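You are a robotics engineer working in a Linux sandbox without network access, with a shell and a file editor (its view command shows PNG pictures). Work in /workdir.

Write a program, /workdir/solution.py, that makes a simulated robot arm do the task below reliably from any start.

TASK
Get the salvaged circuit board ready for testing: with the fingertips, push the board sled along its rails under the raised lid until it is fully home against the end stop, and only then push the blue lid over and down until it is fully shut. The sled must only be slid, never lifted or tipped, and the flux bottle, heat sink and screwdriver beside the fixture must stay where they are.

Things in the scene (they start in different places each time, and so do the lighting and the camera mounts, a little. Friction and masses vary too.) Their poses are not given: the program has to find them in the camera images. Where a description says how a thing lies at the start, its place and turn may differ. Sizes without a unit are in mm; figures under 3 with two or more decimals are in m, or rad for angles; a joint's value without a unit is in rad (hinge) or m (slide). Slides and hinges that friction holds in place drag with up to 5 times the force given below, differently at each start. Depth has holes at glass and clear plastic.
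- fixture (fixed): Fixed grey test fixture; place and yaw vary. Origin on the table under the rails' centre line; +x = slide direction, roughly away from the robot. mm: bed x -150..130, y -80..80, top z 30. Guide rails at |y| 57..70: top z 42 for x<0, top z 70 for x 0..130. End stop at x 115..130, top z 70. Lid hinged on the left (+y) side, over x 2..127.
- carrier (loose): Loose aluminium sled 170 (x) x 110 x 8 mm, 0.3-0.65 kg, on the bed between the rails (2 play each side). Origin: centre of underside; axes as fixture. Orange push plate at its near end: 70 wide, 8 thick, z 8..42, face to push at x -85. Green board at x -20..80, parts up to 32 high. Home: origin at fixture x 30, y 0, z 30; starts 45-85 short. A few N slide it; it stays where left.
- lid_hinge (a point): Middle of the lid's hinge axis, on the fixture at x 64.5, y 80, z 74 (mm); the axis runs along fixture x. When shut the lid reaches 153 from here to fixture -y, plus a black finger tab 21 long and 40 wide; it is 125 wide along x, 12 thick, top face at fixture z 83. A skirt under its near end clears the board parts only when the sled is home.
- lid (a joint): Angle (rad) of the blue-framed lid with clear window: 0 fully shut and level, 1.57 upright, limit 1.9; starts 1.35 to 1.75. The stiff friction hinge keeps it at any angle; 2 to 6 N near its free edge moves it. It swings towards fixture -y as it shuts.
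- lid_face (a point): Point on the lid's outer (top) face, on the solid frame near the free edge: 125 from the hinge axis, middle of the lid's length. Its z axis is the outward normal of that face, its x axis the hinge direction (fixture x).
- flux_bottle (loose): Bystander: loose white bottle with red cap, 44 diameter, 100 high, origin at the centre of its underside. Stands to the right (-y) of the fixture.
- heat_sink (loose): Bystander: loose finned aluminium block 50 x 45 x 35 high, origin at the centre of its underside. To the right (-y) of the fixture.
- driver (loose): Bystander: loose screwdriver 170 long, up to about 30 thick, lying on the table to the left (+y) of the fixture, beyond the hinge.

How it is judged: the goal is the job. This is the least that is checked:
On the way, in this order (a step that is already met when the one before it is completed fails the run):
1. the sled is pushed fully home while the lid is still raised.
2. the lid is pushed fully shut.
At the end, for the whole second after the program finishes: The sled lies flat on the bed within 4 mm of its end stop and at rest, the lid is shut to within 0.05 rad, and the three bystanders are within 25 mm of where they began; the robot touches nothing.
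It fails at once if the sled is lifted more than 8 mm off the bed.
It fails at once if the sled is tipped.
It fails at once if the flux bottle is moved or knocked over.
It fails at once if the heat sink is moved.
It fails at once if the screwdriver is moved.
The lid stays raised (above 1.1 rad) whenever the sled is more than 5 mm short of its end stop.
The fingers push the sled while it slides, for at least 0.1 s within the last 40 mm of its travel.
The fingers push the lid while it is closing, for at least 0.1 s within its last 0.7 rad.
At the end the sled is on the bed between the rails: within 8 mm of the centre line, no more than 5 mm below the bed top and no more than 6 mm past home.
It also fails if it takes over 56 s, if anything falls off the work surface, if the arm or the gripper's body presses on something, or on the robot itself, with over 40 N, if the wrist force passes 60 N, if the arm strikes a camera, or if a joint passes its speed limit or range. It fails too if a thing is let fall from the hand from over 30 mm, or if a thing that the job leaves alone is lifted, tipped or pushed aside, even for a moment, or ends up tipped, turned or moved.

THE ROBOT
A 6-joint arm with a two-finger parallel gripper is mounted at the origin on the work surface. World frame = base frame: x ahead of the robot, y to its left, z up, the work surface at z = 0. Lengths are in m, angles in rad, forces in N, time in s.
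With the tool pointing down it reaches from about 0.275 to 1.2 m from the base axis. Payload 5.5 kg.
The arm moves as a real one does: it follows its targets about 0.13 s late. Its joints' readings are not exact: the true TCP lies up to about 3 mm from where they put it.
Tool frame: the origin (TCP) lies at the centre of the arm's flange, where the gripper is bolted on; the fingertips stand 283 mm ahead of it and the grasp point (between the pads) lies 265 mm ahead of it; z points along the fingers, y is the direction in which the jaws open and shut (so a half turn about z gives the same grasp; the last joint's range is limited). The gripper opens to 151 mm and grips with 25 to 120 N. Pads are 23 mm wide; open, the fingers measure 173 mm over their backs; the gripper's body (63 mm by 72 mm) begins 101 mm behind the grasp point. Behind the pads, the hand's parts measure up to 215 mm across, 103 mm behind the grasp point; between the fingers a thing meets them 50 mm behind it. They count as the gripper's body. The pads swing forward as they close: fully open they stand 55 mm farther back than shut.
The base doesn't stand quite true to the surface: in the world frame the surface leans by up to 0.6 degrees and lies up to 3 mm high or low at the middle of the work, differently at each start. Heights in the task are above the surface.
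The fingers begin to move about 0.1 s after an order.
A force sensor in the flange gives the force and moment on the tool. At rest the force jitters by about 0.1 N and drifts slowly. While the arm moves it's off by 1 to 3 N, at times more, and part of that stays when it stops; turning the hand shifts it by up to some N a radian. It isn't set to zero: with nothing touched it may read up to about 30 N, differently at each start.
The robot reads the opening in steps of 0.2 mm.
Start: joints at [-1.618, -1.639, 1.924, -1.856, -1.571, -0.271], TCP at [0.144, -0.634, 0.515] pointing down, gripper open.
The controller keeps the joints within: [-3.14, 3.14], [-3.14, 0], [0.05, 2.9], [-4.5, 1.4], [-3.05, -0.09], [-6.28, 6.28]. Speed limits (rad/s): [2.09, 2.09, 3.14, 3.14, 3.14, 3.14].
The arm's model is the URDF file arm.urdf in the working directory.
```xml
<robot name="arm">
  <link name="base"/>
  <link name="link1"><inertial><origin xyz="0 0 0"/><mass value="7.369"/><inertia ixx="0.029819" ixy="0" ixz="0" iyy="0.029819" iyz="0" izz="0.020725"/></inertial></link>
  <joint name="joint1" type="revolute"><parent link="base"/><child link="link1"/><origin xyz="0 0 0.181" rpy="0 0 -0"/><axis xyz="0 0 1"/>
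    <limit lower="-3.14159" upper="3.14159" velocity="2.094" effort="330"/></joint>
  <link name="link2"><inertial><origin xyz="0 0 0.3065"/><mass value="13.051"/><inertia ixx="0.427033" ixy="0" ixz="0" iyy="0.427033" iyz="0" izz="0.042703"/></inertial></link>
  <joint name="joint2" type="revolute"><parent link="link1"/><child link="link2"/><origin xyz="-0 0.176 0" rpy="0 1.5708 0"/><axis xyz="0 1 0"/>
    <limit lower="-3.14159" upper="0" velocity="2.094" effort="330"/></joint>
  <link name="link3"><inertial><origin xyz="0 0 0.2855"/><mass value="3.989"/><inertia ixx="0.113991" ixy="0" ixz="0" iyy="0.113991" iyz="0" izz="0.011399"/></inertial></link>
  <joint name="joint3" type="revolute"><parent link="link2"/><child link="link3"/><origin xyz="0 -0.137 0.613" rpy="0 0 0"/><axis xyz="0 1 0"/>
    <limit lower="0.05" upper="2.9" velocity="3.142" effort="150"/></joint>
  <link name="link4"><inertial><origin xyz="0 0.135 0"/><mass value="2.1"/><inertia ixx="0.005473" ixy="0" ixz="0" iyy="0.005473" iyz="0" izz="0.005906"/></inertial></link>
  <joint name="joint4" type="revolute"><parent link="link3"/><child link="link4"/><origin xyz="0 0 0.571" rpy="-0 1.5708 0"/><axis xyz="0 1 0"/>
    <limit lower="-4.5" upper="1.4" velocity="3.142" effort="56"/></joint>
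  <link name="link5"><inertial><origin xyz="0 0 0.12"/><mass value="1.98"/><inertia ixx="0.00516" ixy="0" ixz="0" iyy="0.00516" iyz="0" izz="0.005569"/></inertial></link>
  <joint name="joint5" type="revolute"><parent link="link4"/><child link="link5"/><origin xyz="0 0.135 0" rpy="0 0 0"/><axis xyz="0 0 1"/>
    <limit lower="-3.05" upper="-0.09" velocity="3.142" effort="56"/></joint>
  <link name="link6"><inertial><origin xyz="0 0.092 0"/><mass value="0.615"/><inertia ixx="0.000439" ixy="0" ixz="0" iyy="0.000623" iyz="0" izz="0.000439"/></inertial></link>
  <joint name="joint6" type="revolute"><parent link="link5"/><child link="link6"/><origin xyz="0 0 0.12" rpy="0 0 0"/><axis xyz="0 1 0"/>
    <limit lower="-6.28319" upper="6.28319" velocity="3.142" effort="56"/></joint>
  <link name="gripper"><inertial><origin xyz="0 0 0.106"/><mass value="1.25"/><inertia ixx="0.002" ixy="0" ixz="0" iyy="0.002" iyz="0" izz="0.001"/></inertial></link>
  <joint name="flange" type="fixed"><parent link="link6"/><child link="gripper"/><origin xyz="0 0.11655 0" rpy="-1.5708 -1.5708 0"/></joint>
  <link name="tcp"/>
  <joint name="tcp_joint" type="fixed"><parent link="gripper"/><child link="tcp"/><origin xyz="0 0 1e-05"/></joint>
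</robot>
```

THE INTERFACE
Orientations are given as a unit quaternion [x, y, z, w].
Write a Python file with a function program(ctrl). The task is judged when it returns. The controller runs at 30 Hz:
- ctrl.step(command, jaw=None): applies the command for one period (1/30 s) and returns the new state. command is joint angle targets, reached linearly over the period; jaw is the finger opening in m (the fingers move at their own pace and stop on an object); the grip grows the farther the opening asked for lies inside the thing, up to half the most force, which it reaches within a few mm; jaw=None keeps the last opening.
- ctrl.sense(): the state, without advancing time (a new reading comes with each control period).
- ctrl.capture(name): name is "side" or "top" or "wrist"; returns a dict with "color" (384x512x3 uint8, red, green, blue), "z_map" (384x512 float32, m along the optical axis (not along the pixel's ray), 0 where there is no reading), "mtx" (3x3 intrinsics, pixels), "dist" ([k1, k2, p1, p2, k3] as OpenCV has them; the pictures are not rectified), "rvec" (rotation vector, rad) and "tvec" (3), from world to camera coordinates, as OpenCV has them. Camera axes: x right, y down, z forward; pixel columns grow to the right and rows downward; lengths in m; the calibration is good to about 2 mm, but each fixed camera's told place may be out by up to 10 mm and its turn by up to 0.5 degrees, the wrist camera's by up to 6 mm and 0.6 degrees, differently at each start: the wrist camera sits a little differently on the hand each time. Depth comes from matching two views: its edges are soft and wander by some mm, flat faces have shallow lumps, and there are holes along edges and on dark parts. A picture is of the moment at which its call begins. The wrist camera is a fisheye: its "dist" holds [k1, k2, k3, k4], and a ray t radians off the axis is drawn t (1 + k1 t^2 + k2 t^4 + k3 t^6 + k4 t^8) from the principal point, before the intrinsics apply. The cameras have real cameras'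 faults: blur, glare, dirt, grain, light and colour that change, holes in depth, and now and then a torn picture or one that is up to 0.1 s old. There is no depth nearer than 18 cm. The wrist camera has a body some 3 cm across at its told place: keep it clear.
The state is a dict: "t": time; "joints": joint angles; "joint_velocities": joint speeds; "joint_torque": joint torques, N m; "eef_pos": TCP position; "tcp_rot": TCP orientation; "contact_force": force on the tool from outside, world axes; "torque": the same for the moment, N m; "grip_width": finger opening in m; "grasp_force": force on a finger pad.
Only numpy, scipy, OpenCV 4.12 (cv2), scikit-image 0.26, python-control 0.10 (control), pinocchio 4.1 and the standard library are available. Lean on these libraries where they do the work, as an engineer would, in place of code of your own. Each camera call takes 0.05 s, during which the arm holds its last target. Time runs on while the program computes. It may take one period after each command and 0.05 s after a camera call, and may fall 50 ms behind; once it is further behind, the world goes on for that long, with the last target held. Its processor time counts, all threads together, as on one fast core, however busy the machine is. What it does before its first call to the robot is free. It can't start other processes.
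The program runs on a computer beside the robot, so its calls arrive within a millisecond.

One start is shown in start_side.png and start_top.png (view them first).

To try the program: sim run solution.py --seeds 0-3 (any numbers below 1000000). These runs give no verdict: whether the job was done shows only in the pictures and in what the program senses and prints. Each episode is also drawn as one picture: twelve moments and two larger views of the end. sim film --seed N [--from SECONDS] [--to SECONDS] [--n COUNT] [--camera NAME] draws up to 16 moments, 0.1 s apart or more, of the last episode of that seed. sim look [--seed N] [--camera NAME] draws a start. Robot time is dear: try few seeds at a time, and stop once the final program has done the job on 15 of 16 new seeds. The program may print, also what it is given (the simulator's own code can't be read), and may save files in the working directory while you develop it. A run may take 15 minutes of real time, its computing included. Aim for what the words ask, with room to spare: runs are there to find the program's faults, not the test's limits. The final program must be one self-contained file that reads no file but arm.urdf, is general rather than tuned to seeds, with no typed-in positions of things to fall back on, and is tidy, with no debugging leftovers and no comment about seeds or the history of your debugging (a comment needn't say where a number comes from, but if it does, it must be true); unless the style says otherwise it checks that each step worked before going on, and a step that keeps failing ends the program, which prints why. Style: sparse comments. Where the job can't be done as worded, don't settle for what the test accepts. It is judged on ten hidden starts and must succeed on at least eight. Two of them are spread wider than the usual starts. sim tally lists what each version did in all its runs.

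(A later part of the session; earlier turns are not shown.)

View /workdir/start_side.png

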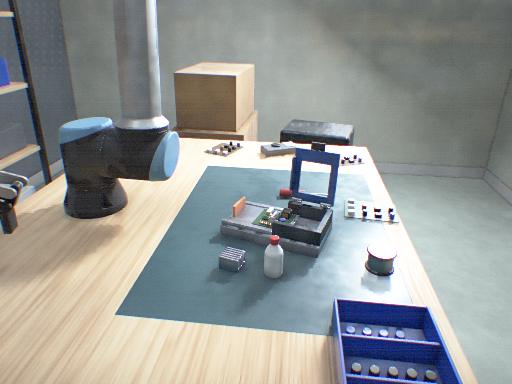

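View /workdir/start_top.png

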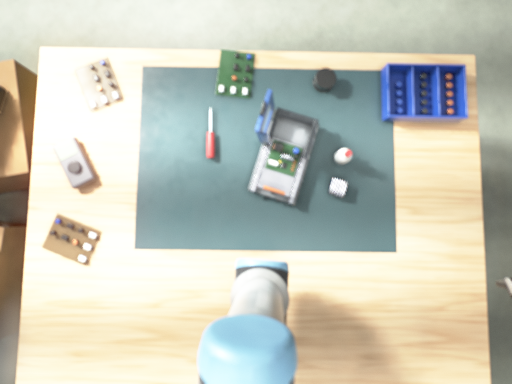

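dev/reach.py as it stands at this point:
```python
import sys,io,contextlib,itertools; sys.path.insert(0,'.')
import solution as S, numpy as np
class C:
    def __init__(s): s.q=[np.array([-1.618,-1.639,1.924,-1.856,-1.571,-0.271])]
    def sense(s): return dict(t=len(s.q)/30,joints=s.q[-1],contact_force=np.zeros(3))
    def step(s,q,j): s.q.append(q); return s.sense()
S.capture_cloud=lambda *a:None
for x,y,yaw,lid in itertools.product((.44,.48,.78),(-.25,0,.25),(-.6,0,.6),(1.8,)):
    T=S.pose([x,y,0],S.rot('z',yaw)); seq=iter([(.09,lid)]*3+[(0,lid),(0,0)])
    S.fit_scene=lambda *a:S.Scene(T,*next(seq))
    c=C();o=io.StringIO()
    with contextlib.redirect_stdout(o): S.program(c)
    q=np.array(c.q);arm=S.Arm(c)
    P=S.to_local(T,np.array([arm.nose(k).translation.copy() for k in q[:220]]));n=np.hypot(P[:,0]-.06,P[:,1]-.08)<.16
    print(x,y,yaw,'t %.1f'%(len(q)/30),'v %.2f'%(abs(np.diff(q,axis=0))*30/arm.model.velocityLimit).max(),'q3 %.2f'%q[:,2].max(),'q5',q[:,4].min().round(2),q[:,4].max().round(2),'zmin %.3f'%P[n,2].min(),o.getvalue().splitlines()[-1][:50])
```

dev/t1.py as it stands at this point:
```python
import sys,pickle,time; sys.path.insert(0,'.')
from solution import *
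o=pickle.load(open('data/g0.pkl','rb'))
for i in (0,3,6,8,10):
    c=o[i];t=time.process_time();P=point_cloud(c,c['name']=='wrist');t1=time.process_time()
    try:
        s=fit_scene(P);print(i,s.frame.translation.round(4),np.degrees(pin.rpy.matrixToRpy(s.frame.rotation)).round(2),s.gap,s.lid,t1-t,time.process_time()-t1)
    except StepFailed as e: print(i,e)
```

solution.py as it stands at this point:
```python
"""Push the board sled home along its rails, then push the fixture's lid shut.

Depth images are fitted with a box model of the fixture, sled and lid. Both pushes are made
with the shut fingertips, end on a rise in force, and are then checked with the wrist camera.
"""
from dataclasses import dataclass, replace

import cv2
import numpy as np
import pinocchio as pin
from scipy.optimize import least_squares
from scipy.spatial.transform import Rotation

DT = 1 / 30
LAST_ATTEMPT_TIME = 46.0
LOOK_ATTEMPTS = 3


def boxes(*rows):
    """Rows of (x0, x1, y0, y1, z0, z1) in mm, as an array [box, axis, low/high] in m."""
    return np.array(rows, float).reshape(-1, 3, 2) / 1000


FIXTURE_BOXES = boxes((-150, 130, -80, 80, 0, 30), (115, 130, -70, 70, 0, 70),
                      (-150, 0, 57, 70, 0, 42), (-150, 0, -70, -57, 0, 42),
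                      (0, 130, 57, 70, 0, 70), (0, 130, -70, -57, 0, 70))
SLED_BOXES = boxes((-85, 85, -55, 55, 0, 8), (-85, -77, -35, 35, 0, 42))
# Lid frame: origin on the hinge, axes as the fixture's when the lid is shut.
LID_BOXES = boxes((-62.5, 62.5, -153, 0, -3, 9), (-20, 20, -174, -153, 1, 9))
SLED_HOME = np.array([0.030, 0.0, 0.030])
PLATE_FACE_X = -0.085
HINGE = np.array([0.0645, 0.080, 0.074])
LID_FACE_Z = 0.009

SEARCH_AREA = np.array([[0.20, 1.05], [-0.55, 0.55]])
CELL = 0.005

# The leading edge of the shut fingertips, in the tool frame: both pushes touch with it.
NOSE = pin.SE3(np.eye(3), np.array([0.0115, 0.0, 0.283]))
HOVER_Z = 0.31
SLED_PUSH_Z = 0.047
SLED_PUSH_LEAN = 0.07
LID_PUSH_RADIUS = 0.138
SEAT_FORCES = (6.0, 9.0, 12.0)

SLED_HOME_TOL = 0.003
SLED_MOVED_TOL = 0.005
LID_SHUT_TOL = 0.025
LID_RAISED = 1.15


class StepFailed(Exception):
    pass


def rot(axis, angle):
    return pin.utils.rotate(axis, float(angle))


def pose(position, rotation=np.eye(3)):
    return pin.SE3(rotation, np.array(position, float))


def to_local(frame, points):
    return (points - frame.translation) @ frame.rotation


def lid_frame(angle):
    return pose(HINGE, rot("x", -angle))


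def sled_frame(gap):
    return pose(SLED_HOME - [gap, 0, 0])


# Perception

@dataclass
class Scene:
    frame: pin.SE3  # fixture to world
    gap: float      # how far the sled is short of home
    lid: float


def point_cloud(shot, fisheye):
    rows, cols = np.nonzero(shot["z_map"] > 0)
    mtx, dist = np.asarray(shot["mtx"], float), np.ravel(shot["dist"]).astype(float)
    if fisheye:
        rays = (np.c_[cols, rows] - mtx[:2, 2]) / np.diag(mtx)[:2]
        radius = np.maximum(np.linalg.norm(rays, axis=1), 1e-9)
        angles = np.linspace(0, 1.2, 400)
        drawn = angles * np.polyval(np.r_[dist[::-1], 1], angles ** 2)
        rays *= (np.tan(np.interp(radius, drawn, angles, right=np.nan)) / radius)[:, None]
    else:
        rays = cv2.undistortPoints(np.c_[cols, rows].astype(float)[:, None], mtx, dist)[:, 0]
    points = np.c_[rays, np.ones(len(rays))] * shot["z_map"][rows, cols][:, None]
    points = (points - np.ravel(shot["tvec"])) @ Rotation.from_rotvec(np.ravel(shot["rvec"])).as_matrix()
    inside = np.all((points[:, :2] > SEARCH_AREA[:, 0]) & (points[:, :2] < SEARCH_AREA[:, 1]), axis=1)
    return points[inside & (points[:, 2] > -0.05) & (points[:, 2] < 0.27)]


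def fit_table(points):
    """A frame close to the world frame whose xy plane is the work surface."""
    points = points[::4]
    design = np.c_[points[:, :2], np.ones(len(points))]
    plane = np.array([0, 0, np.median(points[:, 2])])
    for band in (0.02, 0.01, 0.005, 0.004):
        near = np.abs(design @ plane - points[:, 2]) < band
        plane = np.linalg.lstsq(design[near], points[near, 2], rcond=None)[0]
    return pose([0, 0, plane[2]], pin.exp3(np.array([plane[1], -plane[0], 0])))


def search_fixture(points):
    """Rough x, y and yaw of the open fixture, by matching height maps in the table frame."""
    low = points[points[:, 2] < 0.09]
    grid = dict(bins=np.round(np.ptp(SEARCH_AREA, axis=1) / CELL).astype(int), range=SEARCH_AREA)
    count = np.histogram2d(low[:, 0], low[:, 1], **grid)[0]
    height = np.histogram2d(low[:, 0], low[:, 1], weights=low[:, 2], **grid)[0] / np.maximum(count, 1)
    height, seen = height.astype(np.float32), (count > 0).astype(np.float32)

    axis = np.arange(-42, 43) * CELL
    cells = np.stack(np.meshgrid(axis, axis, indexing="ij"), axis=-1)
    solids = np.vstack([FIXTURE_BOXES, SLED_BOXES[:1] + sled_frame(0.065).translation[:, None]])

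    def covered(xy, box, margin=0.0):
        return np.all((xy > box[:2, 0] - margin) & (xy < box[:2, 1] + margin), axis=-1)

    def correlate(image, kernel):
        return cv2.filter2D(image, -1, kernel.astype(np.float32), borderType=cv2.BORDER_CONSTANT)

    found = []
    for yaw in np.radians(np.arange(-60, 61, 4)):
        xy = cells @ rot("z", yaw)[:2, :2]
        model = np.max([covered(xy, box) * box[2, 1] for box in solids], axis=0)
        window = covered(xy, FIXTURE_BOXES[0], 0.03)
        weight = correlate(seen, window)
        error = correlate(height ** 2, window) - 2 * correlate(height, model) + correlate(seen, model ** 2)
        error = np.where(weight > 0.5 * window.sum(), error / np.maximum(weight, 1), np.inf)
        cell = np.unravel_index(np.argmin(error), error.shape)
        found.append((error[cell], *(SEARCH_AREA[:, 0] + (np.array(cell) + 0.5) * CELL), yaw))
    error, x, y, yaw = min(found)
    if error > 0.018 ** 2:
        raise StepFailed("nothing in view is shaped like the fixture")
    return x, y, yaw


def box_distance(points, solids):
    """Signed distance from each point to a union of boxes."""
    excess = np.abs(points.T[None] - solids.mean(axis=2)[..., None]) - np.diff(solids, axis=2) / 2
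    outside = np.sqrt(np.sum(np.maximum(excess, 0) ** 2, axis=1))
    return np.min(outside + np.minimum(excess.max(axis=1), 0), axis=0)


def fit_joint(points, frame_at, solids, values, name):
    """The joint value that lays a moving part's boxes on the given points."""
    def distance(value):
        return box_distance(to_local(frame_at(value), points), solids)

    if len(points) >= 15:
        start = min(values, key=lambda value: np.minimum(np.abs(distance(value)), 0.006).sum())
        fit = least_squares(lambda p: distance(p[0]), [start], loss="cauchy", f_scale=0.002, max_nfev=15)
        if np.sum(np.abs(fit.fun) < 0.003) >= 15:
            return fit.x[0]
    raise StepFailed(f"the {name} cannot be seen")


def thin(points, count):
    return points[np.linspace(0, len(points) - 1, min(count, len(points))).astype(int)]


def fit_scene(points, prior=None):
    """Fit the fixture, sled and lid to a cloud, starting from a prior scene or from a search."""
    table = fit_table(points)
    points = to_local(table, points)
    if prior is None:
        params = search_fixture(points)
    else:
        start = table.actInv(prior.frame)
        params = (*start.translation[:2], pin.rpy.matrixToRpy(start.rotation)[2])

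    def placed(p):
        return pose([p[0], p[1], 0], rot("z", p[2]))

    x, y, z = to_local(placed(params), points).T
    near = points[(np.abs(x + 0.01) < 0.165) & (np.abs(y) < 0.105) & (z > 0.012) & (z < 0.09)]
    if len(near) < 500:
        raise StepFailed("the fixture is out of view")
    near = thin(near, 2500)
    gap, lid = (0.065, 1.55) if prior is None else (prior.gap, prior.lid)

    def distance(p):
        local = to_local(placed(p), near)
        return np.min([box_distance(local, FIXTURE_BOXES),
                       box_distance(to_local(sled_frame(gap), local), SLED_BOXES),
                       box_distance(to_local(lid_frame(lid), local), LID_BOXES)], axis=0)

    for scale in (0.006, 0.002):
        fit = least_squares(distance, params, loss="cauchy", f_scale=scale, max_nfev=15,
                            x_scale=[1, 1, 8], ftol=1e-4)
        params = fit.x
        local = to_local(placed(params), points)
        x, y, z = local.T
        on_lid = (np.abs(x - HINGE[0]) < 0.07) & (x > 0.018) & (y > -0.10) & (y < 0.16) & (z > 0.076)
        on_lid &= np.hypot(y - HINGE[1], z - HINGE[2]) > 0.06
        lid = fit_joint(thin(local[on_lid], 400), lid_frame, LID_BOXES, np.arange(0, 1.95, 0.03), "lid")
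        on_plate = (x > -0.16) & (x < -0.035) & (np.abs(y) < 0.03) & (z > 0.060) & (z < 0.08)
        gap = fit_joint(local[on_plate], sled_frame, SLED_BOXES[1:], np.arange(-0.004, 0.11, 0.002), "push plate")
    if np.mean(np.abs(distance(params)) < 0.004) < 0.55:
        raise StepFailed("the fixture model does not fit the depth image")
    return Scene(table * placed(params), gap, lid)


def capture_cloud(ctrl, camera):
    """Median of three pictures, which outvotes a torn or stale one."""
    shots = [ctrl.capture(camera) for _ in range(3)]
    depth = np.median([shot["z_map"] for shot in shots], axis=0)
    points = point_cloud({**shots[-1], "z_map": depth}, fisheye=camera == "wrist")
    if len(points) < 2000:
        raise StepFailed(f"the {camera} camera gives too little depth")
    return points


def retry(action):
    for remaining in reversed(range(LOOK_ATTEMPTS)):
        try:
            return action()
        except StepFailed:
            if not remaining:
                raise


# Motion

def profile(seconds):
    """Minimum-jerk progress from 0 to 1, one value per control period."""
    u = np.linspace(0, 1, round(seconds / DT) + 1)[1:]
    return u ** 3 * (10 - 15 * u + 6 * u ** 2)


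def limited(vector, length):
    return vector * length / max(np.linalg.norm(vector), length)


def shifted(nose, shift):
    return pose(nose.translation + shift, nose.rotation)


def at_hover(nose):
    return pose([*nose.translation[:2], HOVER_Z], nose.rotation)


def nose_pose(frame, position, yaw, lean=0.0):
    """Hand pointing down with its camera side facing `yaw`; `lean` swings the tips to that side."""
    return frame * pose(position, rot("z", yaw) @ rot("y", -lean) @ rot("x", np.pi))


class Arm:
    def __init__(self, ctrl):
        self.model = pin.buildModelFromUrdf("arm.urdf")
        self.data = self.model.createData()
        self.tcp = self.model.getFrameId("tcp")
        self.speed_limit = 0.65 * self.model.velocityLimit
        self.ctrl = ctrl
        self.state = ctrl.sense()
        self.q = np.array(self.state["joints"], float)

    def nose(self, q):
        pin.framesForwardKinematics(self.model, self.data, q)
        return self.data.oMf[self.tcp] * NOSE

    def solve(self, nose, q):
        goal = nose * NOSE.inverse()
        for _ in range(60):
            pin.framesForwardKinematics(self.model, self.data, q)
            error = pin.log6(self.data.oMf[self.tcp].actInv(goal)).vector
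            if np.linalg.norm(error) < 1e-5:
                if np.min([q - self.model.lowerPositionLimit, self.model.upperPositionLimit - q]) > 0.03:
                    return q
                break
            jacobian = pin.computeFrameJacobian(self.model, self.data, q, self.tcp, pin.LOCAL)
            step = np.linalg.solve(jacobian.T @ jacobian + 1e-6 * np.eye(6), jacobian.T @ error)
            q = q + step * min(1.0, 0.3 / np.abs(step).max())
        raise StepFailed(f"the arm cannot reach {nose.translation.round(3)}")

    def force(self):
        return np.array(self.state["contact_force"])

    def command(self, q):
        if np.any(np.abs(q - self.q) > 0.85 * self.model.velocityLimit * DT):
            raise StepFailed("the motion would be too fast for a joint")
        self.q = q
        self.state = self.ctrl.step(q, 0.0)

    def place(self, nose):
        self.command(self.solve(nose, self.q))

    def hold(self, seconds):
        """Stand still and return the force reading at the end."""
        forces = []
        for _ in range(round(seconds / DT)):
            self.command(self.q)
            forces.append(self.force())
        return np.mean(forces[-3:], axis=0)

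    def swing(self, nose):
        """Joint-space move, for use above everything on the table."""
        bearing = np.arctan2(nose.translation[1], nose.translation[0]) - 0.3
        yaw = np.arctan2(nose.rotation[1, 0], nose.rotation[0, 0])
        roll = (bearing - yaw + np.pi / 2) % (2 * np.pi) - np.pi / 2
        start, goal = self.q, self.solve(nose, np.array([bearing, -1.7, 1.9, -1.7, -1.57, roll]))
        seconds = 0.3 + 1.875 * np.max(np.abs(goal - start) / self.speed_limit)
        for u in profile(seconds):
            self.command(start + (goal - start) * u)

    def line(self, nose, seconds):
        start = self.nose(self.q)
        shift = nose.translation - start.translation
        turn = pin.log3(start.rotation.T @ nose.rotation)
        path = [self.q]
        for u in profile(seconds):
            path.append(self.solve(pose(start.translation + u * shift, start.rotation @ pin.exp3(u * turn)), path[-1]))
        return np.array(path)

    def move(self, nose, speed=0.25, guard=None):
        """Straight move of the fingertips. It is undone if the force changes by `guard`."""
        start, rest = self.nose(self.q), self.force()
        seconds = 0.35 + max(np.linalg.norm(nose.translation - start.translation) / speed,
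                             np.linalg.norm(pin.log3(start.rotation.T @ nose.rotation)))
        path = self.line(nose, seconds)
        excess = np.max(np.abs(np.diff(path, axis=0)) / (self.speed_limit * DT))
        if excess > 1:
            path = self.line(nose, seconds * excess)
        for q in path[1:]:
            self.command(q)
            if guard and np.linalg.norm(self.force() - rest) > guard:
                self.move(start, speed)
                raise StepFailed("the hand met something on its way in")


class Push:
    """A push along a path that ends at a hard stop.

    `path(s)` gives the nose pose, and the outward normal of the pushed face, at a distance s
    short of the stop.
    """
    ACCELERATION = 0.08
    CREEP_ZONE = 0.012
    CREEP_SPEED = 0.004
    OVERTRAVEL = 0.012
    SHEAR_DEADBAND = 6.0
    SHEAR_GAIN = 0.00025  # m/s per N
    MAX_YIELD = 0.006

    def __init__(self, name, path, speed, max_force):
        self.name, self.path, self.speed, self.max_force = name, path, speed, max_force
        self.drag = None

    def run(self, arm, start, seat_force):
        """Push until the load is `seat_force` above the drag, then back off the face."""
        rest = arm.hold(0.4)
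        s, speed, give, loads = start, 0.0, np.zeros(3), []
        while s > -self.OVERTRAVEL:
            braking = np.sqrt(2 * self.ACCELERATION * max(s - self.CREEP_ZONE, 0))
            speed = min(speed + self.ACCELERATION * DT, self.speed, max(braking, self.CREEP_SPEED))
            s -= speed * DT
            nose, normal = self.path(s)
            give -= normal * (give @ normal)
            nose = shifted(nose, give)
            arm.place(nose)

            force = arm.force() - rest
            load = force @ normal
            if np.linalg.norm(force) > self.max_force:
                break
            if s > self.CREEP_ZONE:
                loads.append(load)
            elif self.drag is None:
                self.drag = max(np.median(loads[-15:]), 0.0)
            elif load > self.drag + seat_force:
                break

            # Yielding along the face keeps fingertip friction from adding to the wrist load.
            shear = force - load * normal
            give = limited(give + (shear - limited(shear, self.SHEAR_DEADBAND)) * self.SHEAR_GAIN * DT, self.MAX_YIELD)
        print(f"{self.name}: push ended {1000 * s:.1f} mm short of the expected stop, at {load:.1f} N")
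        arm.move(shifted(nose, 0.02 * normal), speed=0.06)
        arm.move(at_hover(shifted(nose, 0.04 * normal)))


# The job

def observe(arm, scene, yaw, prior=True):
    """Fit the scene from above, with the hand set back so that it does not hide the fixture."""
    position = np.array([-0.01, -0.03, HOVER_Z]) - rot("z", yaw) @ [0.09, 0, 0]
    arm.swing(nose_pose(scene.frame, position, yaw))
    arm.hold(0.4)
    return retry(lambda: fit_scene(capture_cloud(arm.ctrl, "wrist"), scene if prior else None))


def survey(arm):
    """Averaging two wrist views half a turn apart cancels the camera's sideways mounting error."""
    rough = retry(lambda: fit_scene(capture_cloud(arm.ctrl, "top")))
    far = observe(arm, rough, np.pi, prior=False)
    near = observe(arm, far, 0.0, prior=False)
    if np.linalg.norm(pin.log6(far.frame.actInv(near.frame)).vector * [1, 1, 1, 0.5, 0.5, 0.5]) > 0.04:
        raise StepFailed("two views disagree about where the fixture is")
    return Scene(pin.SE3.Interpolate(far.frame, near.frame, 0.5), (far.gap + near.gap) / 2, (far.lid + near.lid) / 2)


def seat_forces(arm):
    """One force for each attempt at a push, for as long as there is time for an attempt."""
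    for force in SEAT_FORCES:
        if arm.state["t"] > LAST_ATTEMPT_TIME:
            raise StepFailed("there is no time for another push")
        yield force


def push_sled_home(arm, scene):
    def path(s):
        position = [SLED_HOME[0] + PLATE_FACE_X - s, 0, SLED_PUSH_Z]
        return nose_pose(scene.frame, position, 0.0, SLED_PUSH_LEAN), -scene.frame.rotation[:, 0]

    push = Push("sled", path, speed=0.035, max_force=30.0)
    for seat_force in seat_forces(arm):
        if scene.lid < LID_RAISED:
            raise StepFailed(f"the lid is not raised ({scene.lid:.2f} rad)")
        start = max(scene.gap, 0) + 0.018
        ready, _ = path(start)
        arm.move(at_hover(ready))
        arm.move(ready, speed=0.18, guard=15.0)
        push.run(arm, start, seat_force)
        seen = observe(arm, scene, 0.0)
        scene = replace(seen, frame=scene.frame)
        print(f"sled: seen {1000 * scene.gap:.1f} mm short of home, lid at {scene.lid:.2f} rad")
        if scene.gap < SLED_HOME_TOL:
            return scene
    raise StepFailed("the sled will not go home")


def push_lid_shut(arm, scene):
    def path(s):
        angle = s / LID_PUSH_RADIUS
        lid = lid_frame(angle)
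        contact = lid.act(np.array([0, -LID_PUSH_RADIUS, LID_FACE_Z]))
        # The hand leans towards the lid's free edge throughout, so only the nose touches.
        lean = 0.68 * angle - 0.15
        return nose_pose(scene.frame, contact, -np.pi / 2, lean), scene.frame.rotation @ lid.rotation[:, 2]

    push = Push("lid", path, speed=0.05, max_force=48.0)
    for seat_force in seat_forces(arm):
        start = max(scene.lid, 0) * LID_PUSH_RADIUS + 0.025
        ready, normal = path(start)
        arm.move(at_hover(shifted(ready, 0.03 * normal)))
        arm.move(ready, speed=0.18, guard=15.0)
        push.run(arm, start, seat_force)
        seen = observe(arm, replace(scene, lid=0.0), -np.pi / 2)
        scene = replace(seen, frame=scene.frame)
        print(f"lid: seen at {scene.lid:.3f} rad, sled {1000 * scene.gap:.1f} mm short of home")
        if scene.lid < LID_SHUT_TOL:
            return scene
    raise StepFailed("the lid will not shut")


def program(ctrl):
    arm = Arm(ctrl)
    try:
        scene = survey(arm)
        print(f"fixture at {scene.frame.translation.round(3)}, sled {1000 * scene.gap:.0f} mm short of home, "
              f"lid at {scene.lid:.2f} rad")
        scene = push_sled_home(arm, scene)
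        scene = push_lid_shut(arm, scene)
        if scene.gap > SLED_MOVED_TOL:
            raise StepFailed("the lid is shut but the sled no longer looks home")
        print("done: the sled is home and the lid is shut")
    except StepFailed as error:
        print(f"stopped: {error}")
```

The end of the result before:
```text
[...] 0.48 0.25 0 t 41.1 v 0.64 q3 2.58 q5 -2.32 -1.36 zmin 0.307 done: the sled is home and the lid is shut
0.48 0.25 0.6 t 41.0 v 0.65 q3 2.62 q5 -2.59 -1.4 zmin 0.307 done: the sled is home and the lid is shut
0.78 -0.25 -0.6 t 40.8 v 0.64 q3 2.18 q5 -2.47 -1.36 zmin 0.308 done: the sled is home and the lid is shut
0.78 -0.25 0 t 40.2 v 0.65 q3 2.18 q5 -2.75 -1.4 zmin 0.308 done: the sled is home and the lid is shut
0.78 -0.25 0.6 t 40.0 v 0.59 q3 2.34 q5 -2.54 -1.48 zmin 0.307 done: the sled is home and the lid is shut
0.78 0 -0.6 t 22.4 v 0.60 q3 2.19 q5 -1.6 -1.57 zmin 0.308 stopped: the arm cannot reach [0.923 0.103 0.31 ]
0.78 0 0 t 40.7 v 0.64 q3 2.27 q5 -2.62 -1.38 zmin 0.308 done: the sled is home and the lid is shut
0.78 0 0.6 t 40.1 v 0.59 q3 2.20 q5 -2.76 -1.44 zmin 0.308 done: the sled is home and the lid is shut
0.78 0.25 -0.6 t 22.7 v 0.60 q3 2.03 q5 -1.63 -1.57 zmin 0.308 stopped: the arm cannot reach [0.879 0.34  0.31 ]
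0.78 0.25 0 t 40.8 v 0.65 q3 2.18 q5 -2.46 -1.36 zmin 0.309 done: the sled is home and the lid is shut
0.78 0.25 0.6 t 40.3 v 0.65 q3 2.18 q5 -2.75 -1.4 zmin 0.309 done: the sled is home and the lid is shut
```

```bash
cd /workdir; sed -i 's/lean = 0.68 \* angle/lean = 0.55 * angle/; s/LAST_ATTEMPT_TIME = 46.0/LAST_ATTEMPT_TIME = 44.0/' solution.py; python3 dev/reach.py | awk '{print $1,$2,$3,$7,$11,$12,$15}' | column -c 160; cat solution.py dev/wrap.py > dev/run.py; sim run dev/run.py --seeds 3-6
```

```text
seed 3: ran (37.78 s, 1.57 s of it while the program computed)
  peaks (forces smoothed over 0.04 s; joint_speed as a share of its limit): {'wrist_N': 15.66, 'joint_speed': 0.65}
  printed:
      fit [ 526.2 -185.1    5.9] [-0.17 -0.52  2.57] 84.3 1.656
      fit [ 526.9 -179.4   -2.5] [-0.24 -1.01  1.67] 80.8 1.643
      fit [ 526.9 -182.    -1.4] [ 0.24 -0.69  1.8 ] 81.7 1.641
    fixture at [ 0.527 -0.181 -0.002], sled 81 mm short of home, lid at 1.64 rad
    sled: push ended 1.0 mm short of the expected stop, at 7.5 N
      fit [ 527.4 -182.    -1.5] [ 0.23 -0.67  1.71] 0.3 1.642
    sled: seen 0.3 mm short of home, lid at 1.64 rad
    lid: push ended -2.4 mm short of the expected stop, at 12.7 N
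      fit [ 527.7 -179.2   -1.6] [ 0.18 -1.11  2.04] 2.1 -0.002
    lid: seen at -0.002 rad, sled 2.1 mm short of home
    done: the sled is home and the lid is shut
    data/r4.pkl
seed 4: ran (35.29 s, 1.51 s of it while the program computed)
  peaks (forces smoothed over 0.04 s; joint_speed as a share of its limit): {'wrist_N': 13.31, 'joint_speed': 0.64}
  printed:
      fit [592.2 -33.8  -6.8] [ -0.18   0.42 -14.6 ] 62.4 1.697
      fit [601.6 -35.9  -2.8] [ -0.29  -0.16 -15.19] 61.4 1.699
      fit [600.5 -37.7  -1.9] [ -0.03   0.15 -15.38] 60.7 1.697
    fixture at [ 0.601 -0.037 -0.002], sled 61 mm short of home, lid at 1.70 rad
    sled: push ended 2.2 mm short of the expected stop, at 7.3 N
      fit [600.2 -37.7  -1.9] [ -0.03   0.14 -15.55] -0.1 1.698
    sled: seen -0.1 mm short of home, lid at 1.70 rad
    lid: push ended 4.1 mm short of the expected stop, at 6.4 N
      fit [599.8 -35.1  -2.4] [  0.04  -0.14 -14.92] 0.1 -0.004
    lid: seen at -0.004 rad, sled 0.1 mm short of home
    done: the sled is home and the lid is shut
    data/r5.pkl
seed 5: ran (36.05 s, 1.6 s of it while the program computed)
  peaks (forces smoothed over 0.04 s; joint_speed as a share of its limit): {'wrist_N': 15.19, 'joint_speed': 0.64}
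  printed:
      fit [ 637.9 -102.7   -3.7] [ 0.51  0.07 -7.8 ] 81.0 1.362
      fit [640.3 -99.7  -3.7] [ 0.53 -0.21 -8.42] 82.6 1.365
      fit [ 646.3 -110.4   -3. ] [ 0.38 -0.26 -8.69] 81.5 1.363
    fixture at [ 0.643 -0.105 -0.003], sled 82 mm short of home, lid at 1.36 rad
    sled: push ended 1.1 mm short of the expected stop, at 8.4 N
      fit [ 646.8 -110.9   -3.1] [ 0.38 -0.27 -8.57] 1.7 1.363
    sled: seen 1.7 mm short of home, lid at 1.36 rad
    lid: push ended 0.1 mm short of the expected stop, at 15.5 N
      fit [ 640.7 -108.9   -3.4] [ 0.47 -0.17 -8.95] 2.0 -0.006
    lid: seen at -0.006 rad, sled 2.0 mm short of home
    done: the sled is home and the lid is shut
    data/r3.pkl
seed 6: ran (36.65 s, 1.37 s of it while the program computed)
  peaks (forces smoothed over 0.04 s; joint_speed as a share of its limit): {'wrist_N': 16.52, 'joint_speed': 0.65}
  printed:
      fit [ 598.1 -109.2    4.3] [-0.28  0.28 -3.99] 46.1 1.64
      fit [ 603.4 -104.8    5.7] [-0.17 -0.07 -5.06] 46.0 1.616
      fit [ 600.8 -111.1    6.7] [ 0.19  0.27 -5.04] 46.0 1.62
    fixture at [ 0.602 -0.108  0.006], sled 46 mm short of home, lid at 1.62 rad
    sled: push ended 2.3 mm short of the expected stop, at 7.3 N
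      fit [ 600.5 -110.8    6.7] [ 0.18  0.28 -5.18] 2.7 1.619
    sled: seen 2.7 mm short of home, lid at 1.62 rad
    lid: push ended -6.4 mm short of the expected stop, at 15.9 N
      fit [ 600.7 -105.3    6.4] [ 0.22 -0.1  -5.12] 2.1 -0.004
    lid: seen at -0.004 rad, sled 2.1 mm short of home
    done: the sled is home and the lid is shut
    data/r6.pkl
seed 3 drawn, picture: /workdir/pics/film_7_3.png
seed 4 drawn, picture: /workdir/pics/film_7_4.png
seed 5 drawn, picture: /workdir/pics/film_7_5.png
seed 6 drawn, picture: /workdir/pics/film_7_6.png
4 run
bash: column: command not found
```

```bash
cd /workdir; python3 dev/reach.py | grep -v done; python3 dev/plot.py data/r4.pkl data/r5.pkl data/r3.pkl data/r6.pkl; cp m.png m2.png; cat > dev/prof.py <<'E'
import sys,pickle,numpy as np,matplotlib; matplotlib.use('Agg'); import matplotlib.pyplot as plt
sys.path.insert(0,'.')
from solution import *
fs=sys.argv[1:];f,ax=plt.subplots(len(fs),2,figsize=(20,3.2*len(fs)),squeeze=False)
for a,fn in zip(ax,fs):
    d=pickle.load(open(fn,'rb'))
    for b,k in zip(a,(3,4)):
        sh=d['caps'][3*k:3*k+3];P=point_cloud({**sh[-1],'z_map':np.median([s['z_map'] for s in sh],axis=0)},True)
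        L=to_local(pin.SE3(d['scenes'][k][0]),P)*1000;m=(abs(L[:,1])<30)&(abs(L[:,0])<170)
        b.plot(L[m,0],L[m,2],'.',ms=3);b.set_title(f"{fn} {d['scenes'][k][1]*1000:.1f}");b.set_ylim(-5,95)
        for B in np.vstack([FIXTURE_BOXES[:2],SLED_BOXES+SLED_HOME[:,None]])*1000: b.add_patch(plt.Rectangle(B[[0,2],0],*np.ptp(B[[0,2]],axis=1),fill=False,ec='r'))
plt.tight_layout();plt.savefig('m.png',dpi=95)
E
python3 dev/prof.py data/r6.pkl data/r3.pkl data/r5.pkl data/r1.pkl
```

View /workdir/m.png

View /workdir/m2.png

```text
0.44 -0.25 0.6 t 20.7 v 0.58 q3 2.45 q5 -1.57 -1.5 zmin 0.301 stopped: the arm cannot reach [ 0.393 -0.119  0.31
0.48 -0.25 0.6 t 20.7 v 0.58 q3 2.42 q5 -1.57 -1.5 zmin 0.301 stopped: the arm cannot reach [ 0.432 -0.131  0.31
0.78 0.25 -0.6 t 22.7 v 0.60 q3 2.03 q5 -1.63 -1.57 zmin 0.308 stopped: the arm cannot reach [0.895 0.344 0.31 ]
```

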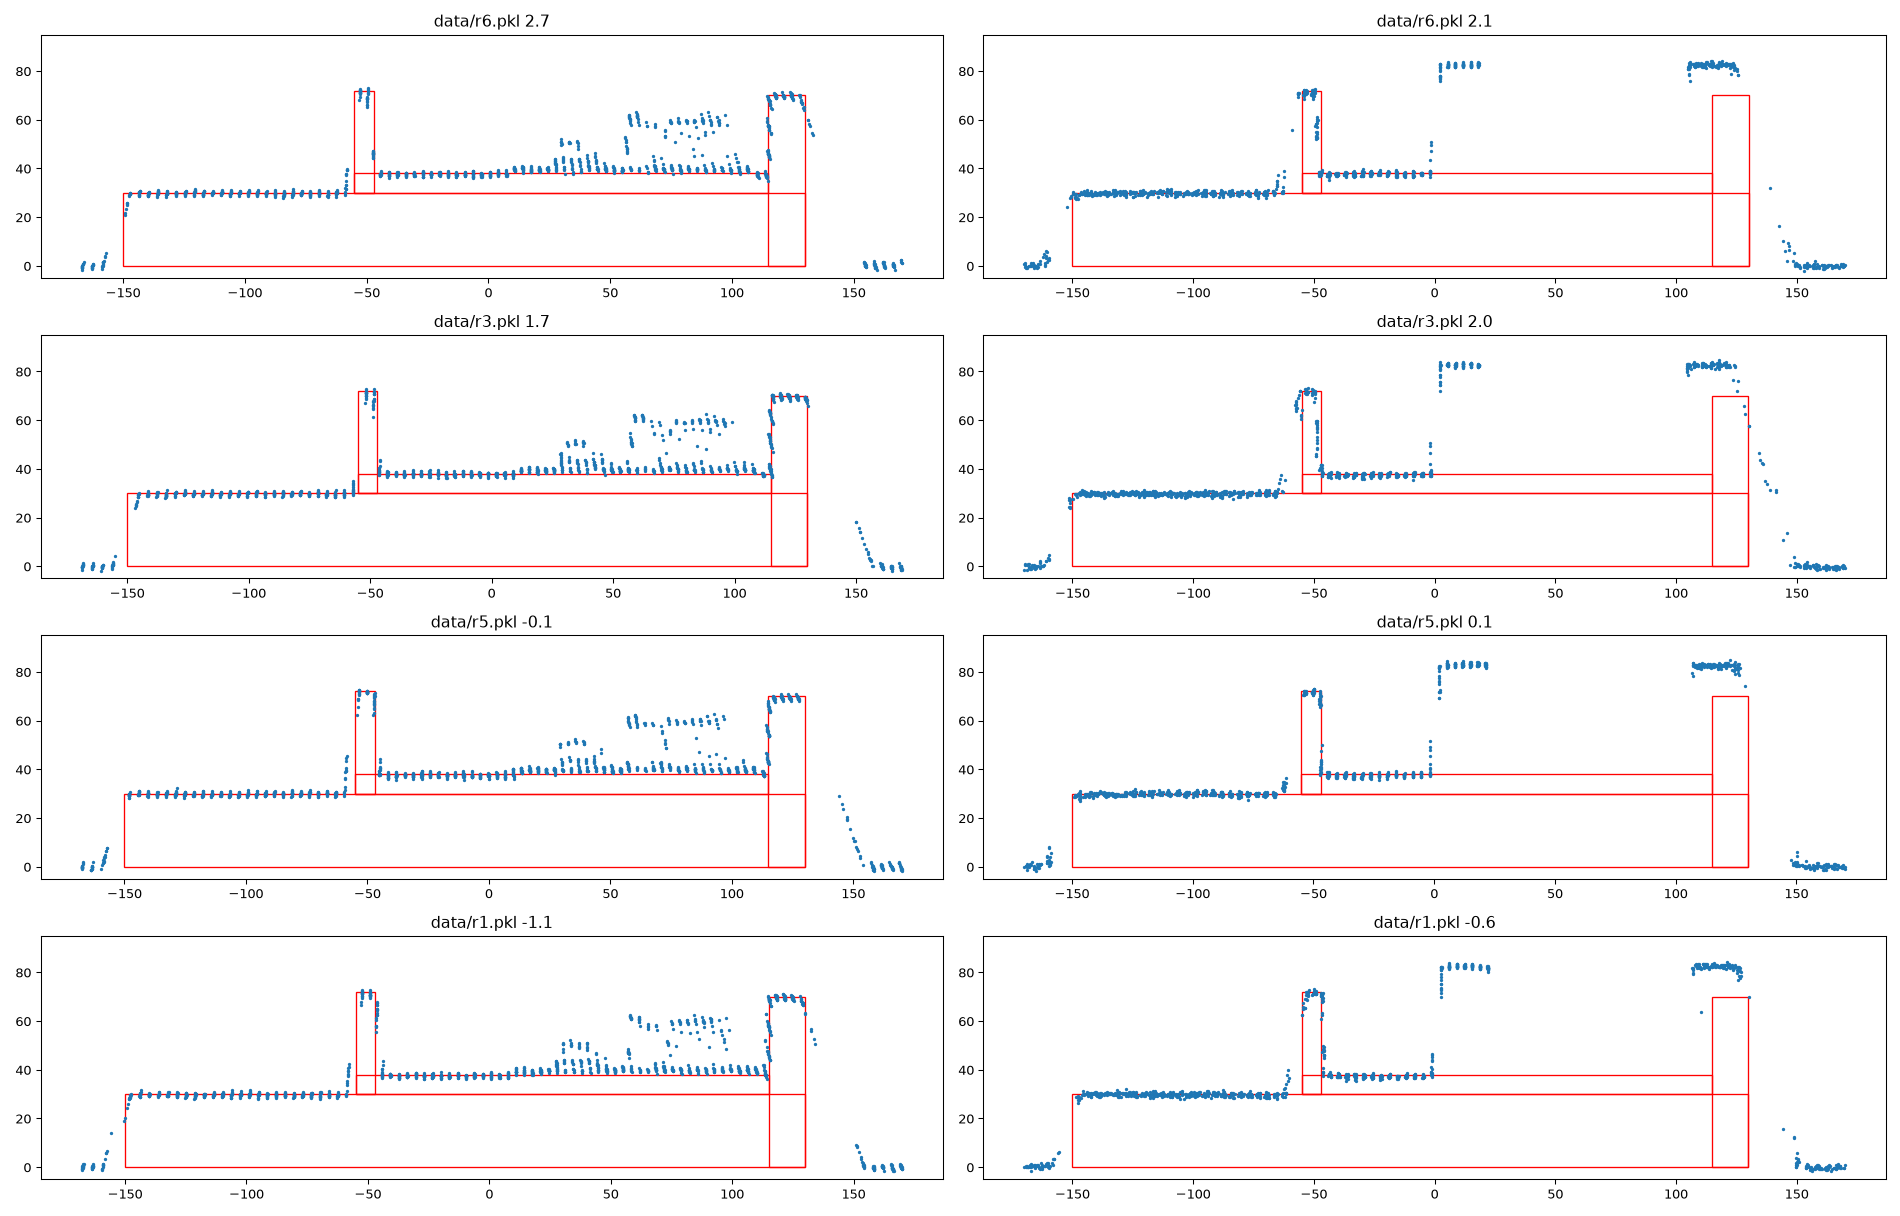

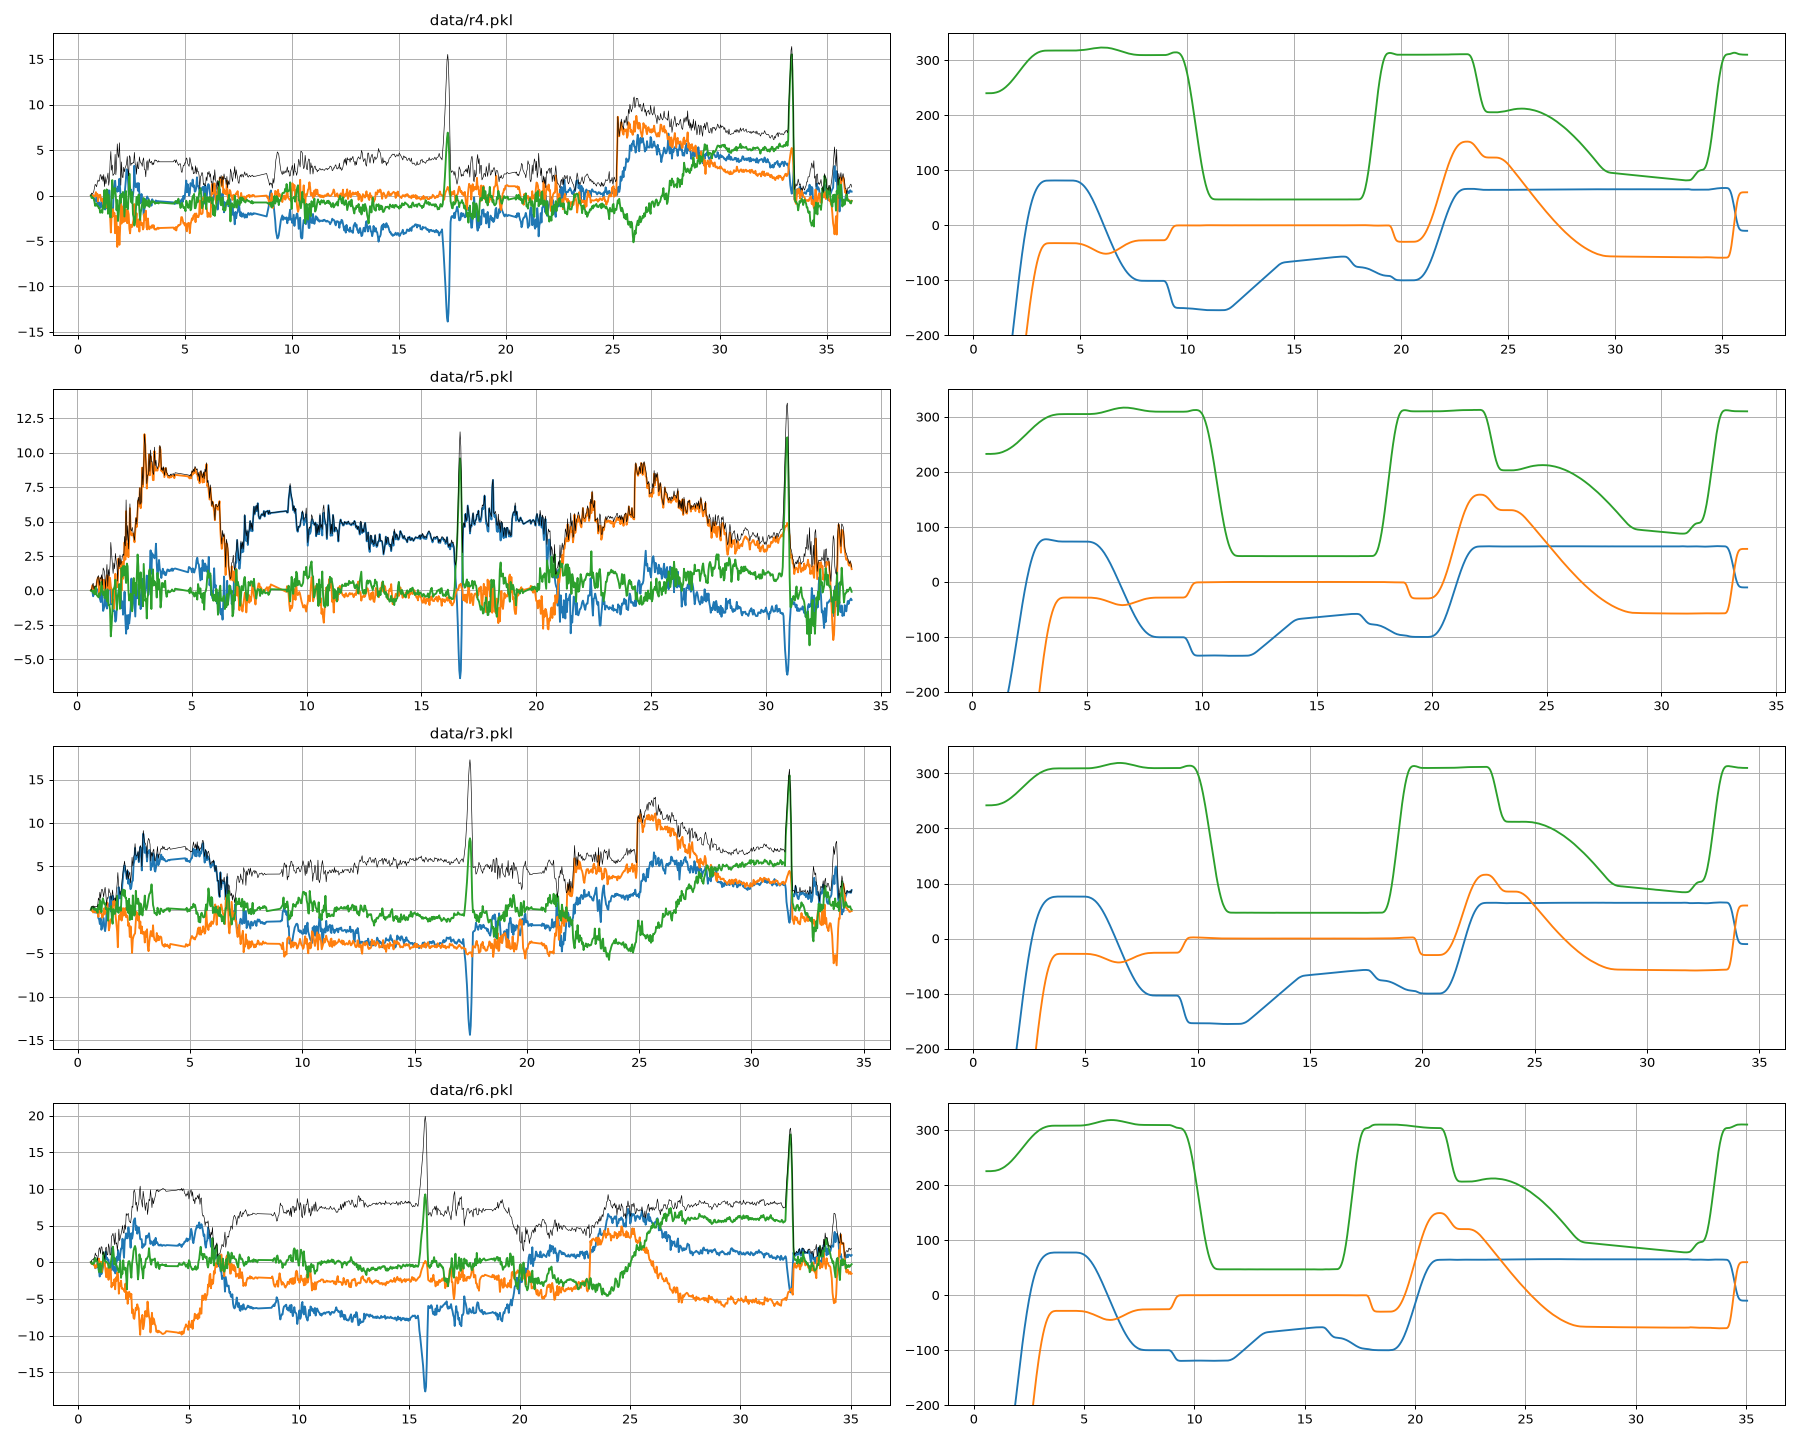

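```bash
cd /workdir; python3 - <<'E'
s=open('solution.py').read()
def rep(a,b):
    global s
    assert s.count(a)==1,a
    s=s.replace(a,b)
a=s.index('def fit_joint'); b=s.index('def capture_cloud')
s=s[:a]+'''def thin(points, count):
    return points[np.linspace(0, len(points) - 1, min(count, len(points))).astype(int)]


def measure_lid(points):
    """Lid angle, from points in the fixture frame."""
    x, y, z = points.T
    clear_of_skirt = (x > 0.018) & (x < 0.135)
    clear_of_hinge = np.hypot(y - HINGE[1], z - HINGE[2]) > 0.06
    points = thin(points[clear_of_skirt & clear_of_hinge & (y > -0.10) & (y < 0.16) & (z > 0.076)], 400)

    def distance(angle):
        return box_distance(to_local(lid_frame(angle), points), LID_BOXES)

    if len(points) >= 20:
        start = min(np.arange(0, 1.95, 0.03), key=lambda angle: np.minimum(np.abs(distance(angle)), 0.006).sum())
        fit = least_squares(lambda p: distance(p[0]), [start], loss="cauchy", f_scale=0.002, max_nfev=15)
        if np.sum(np.abs(fit.fun) < 0.003) >= 20:
            return fit.x[0]
    raise StepFailed("the lid cannot be seen")


def measure_gap(points):
    """How far the sled is short of home, from the top of its push plate in the fixture frame."""
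    x, y, z = points.T
    x = x[(x > -0.17) & (x < -0.035) & (np.abs(y) < 0.03) & (z > 0.064) & (z < 0.08)]
    if len(x) >= 12:
        x = x[np.abs(x - np.median(x)) < 0.008]
    if len(x) < 12:
        raise StepFailed("the push plate cannot be seen")
    return SLED_HOME[0] + SLED_BOXES[1, 0].mean() - x.mean()


def fit_scene(points, prior=None):
    """Fit the fixture, sled and lid to a cloud, starting from a prior scene or from a search."""
    prior = prior or search_scene(points)
    table = fit_table(points)
    start = table.actInv(prior.frame)
    params = (*start.translation[:2], pin.rpy.matrixToRpy(start.rotation)[2])
    gap, lid = prior.gap, prior.lid

    def placed(p):
        return table * pose([p[0], p[1], 0], rot("z", p[2]))

    x, y, z = to_local(placed(params), points).T
    near = thin(points[(np.abs(x + 0.01) < 0.165) & (np.abs(y) < 0.105) & (z > 0.012) & (z < 0.09)], 2500)
    if len(near) < 500:
        raise StepFailed("the fixture is out of view")

    def distance(p):
        local = to_local(placed(p), near)
        return np.min([box_distance(local, FIXTURE_BOXES),
                       box_distance(to_local(sled_frame(gap), local), SLED_BOXES),
                       box_distance(to_local(lid_frame(lid), local), LID_BOXES)], axis=0)

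    for scale in (0.006, 0.002):
        params = least_squares(distance, params, loss="cauchy", f_scale=scale, max_nfev=15,
                               x_scale=[1, 1, 8], ftol=1e-4).x
        local = to_local(placed(params), points)
        gap, lid = measure_gap(local), measure_lid(local)
    if np.mean(np.abs(distance(params)) < 0.004) < 0.55:
        raise StepFailed("the fixture model does not fit the depth image")
    return Scene(placed(params), gap, lid)


'''+s[b:]
rep('''def search_fixture(points):
    """Rough x, y and yaw of the open fixture, by matching height maps in the table frame."""
    low =''','''def search_scene(points):
    """Rough pose of the open fixture, by matching height maps. Sled and lid are taken at mid-range."""
    gap, lid = 0.065, 1.55
    table = fit_table(points)
    points = to_local(table, points)
    low =''')
rep('sled_frame(0.065)','sled_frame(gap)')
rep('    return x, y, yaw\n','    return Scene(table * pose([x, y, 0], rot("z", yaw)), gap, lid)\n')
rep('''def retry(action):
    for remaining in reversed(range(LOOK_ATTEMPTS)):
        try:
            return action()
        except StepFailed:
            if not remaining:
                raise
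''','''def look(ctrl, cameras, interpret):
    """The first scene that can be made out, trying the cameras in turn."""
    for camera in cameras:
        try:
            return interpret(capture_cloud(ctrl, camera))
        except StepFailed as error:
            print(f"{camera} camera: {error}")
    raise StepFailed("the fixture cannot be made out")
''')
rep('LOOK_ATTEMPTS = 3\n','')
rep('''def observe(arm, scene, yaw, prior=True):''','''def observe(arm, scene, yaw, search=False):''')
rep('''retry(lambda: fit_scene(capture_cloud(arm.ctrl, "wrist"), scene if prior else None))''','''look(arm.ctrl, ["wrist"] * 3, lambda points: fit_scene(points, None if search else scene))''')
rep('''retry(lambda: fit_scene(capture_cloud(arm.ctrl, "top")))''','''look(arm.ctrl, ["top", "side", "top"], search_scene)''')
s=s.replace('prior=False','search=True')
rep('''        roll = (bearing - yaw + np.pi / 2) % (2 * np.pi) - np.pi / 2
''','''        roll = (bearing - yaw + 2.0) % (2 * np.pi) - 2.0  # leaves joint 6 room for every later turn
''')
rep('OVERTRAVEL = 0.012','OVERTRAVEL = 0.015')
open('solution.py','w').write(s)
E
sed -i 's/^    S.fit_scene=.*/    S.fit_scene=S.search_scene=lambda *a:S.Scene(T,*next(seq))/' dev/reach.py; python3 dev/reach.py | grep -v done
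cat > dev/t2.py <<'E'
import sys,pickle,glob; sys.path.insert(0,'.')
src=open('solution.py').read().replace('    if error > 0.018','    print("   rms %.1f"%(1000*error**.5),end="")\n    if error > 0.018').replace('    if np.mean(np.abs(distance(params))','    print("   inl %.2f"%np.mean(np.abs(distance(params)) < 0.004),end="")\n    if np.mean(np.abs(distance(params))')
exec(src)
def sh(s): print('  ',(1000*s.frame.translation).round(),round(np.degrees(pin.rpy.matrixToRpy(s.frame.rotation))[2],1),round(s.gap*1000,1),round(s.lid,3))
o=pickle.load(open('data/g0.pkl','rb'))
for i in (0,1,4):
    try: sh(search_scene(point_cloud(o[i],False)))
    except StepFailed as e: print(e)
for fn in sorted(glob.glob('data/r*.pkl')):
    d=pickle.load(open(fn,'rb'));print(fn)
    P=[point_cloud({**d['caps'][k],'z_map':np.median([s['z_map'] for s in d['caps'][k:k+3]],axis=0)},k>0) for k in range(0,15,3)]
    r=search_scene(P[0]);sh(r)
    try: sh(search_scene(P[0][np.linalg.norm(P[0]-r.frame.translation,axis=1)>.16]))
    except StepFailed: print('  (fixture removed: rejected)')
    a=fit_scene(P[1]);b=fit_scene(P[2]);sh(a);sh(b);m=Scene(pin.SE3.Interpolate(a.frame,b.frame,.5),a.gap,a.lid)
    sh(fit_scene(P[3],m));sh(fit_scene(P[4],replace(m,gap=0,lid=0)))
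E
python3 dev/t2.py
```

```text
0.78 0.25 -0.6 t 23.4 v 0.60 q3 2.03 q5 -1.63 -1.57 zmin 0.308 stopped: the arm cannot reach [0.895 0.344 0.31 ]
   rms 9.7   [517. -22.  -3.] 16.0 65.0 1.55
   rms 15.9   [522. -38.  -6.] 16.0 65.0 1.55
   rms 15.7   [522. -38.  -6.] 16.0 65.0 1.55
data/r1.pkl
   rms 9.1   [532.  32.   4.] -12.0 65.0 1.55
   rms 21.7  (fixture removed: rejected)
   rms 10.1   inl 0.92   rms 9.3   inl 0.92   [529.  35.   1.] -15.2 60.0 1.456
   [518.  26.   1.] -15.2 58.7 1.455
   inl 0.92   [517.  26.   1.] -15.3 -1.1 1.456
   inl 0.98   [519.  37.   1.] -15.2 -0.9 -0.007
data/r2.pkl
   rms 9.3   [517. -22.  -3.] 16.0 65.0 1.55
   rms 22.1  (fixture removed: rejected)
   rms 10.5   inl 0.92   rms 10.6   inl 0.92   [529. -44.  -1.] 14.7 71.8 1.571
   [522. -40.  -0.] 14.7 72.1 1.568
   inl 0.91   [522. -41.  -0.] 15.0 -0.3 1.566
   inl 0.98   [528. -37.  -0.] 15.3 0.5 -0.002
data/r3.pkl
   rms 12.3   [ 643. -102.   -4.] -8.0 65.0 1.55
   rms 22.1  (fixture removed: rejected)
   rms 9.4   inl 0.92   rms 8.5   inl 0.92   [ 640. -100.   -4.] -8.4 81.2 1.366
   [ 646. -110.   -3.] -8.7 81.1 1.363
   inl 0.91   [ 647. -111.   -3.] -8.6 -0.9 1.363
   inl 0.98   [ 640. -109.   -3.] -9.0 1.8 -0.006
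data/r4.pkl
   rms 9.3   [ 527. -187.    6.] 4.0 65.0 1.55
   rms 21.7  (fixture removed: rejected)
   rms 11.4   inl 0.92   rms 10.5   inl 0.92   [ 528. -179.   -3.] 1.7 81.0 1.643
   [ 527. -182.   -1.] 1.8 80.4 1.641
   inl 0.92   [ 527. -182.   -1.] 1.7 0.3 1.642
   inl 0.99   [ 527. -179.   -2.] 2.0 0.4 -0.002
data/r5.pkl
   rms 10.7   [592. -33.  -7.] -16.0 65.0 1.55
   rms 21.4  (fixture removed: rejected)
   rms 10.8   inl 0.91   rms 10.2   inl 0.92   [601. -36.  -3.] -15.2 61.0 1.699
   [600. -38.  -2.] -15.3 59.9 1.697
   inl 0.91   [600. -38.  -2.] -15.5 -0.7 1.698
   inl 0.99   [599. -35.  -2.] -14.9 -1.0 -0.004
data/r6.pkl
   rms 9.8   [ 602. -108.    4.] -4.0 65.0 1.55
   rms 21.4  (fixture removed: rejected)
   rms 11.0   inl 0.92   rms 9.5   inl 0.91   [ 603. -105.    6.] -5.1 45.2 1.616
   [ 601. -111.    7.] -5.3 45.5 1.62
   inl 0.92   [ 600. -111.    7.] -5.2 0.1 1.619
   inl 0.98   [ 600. -105.    6.] -5.2 0.9 -0.004
```

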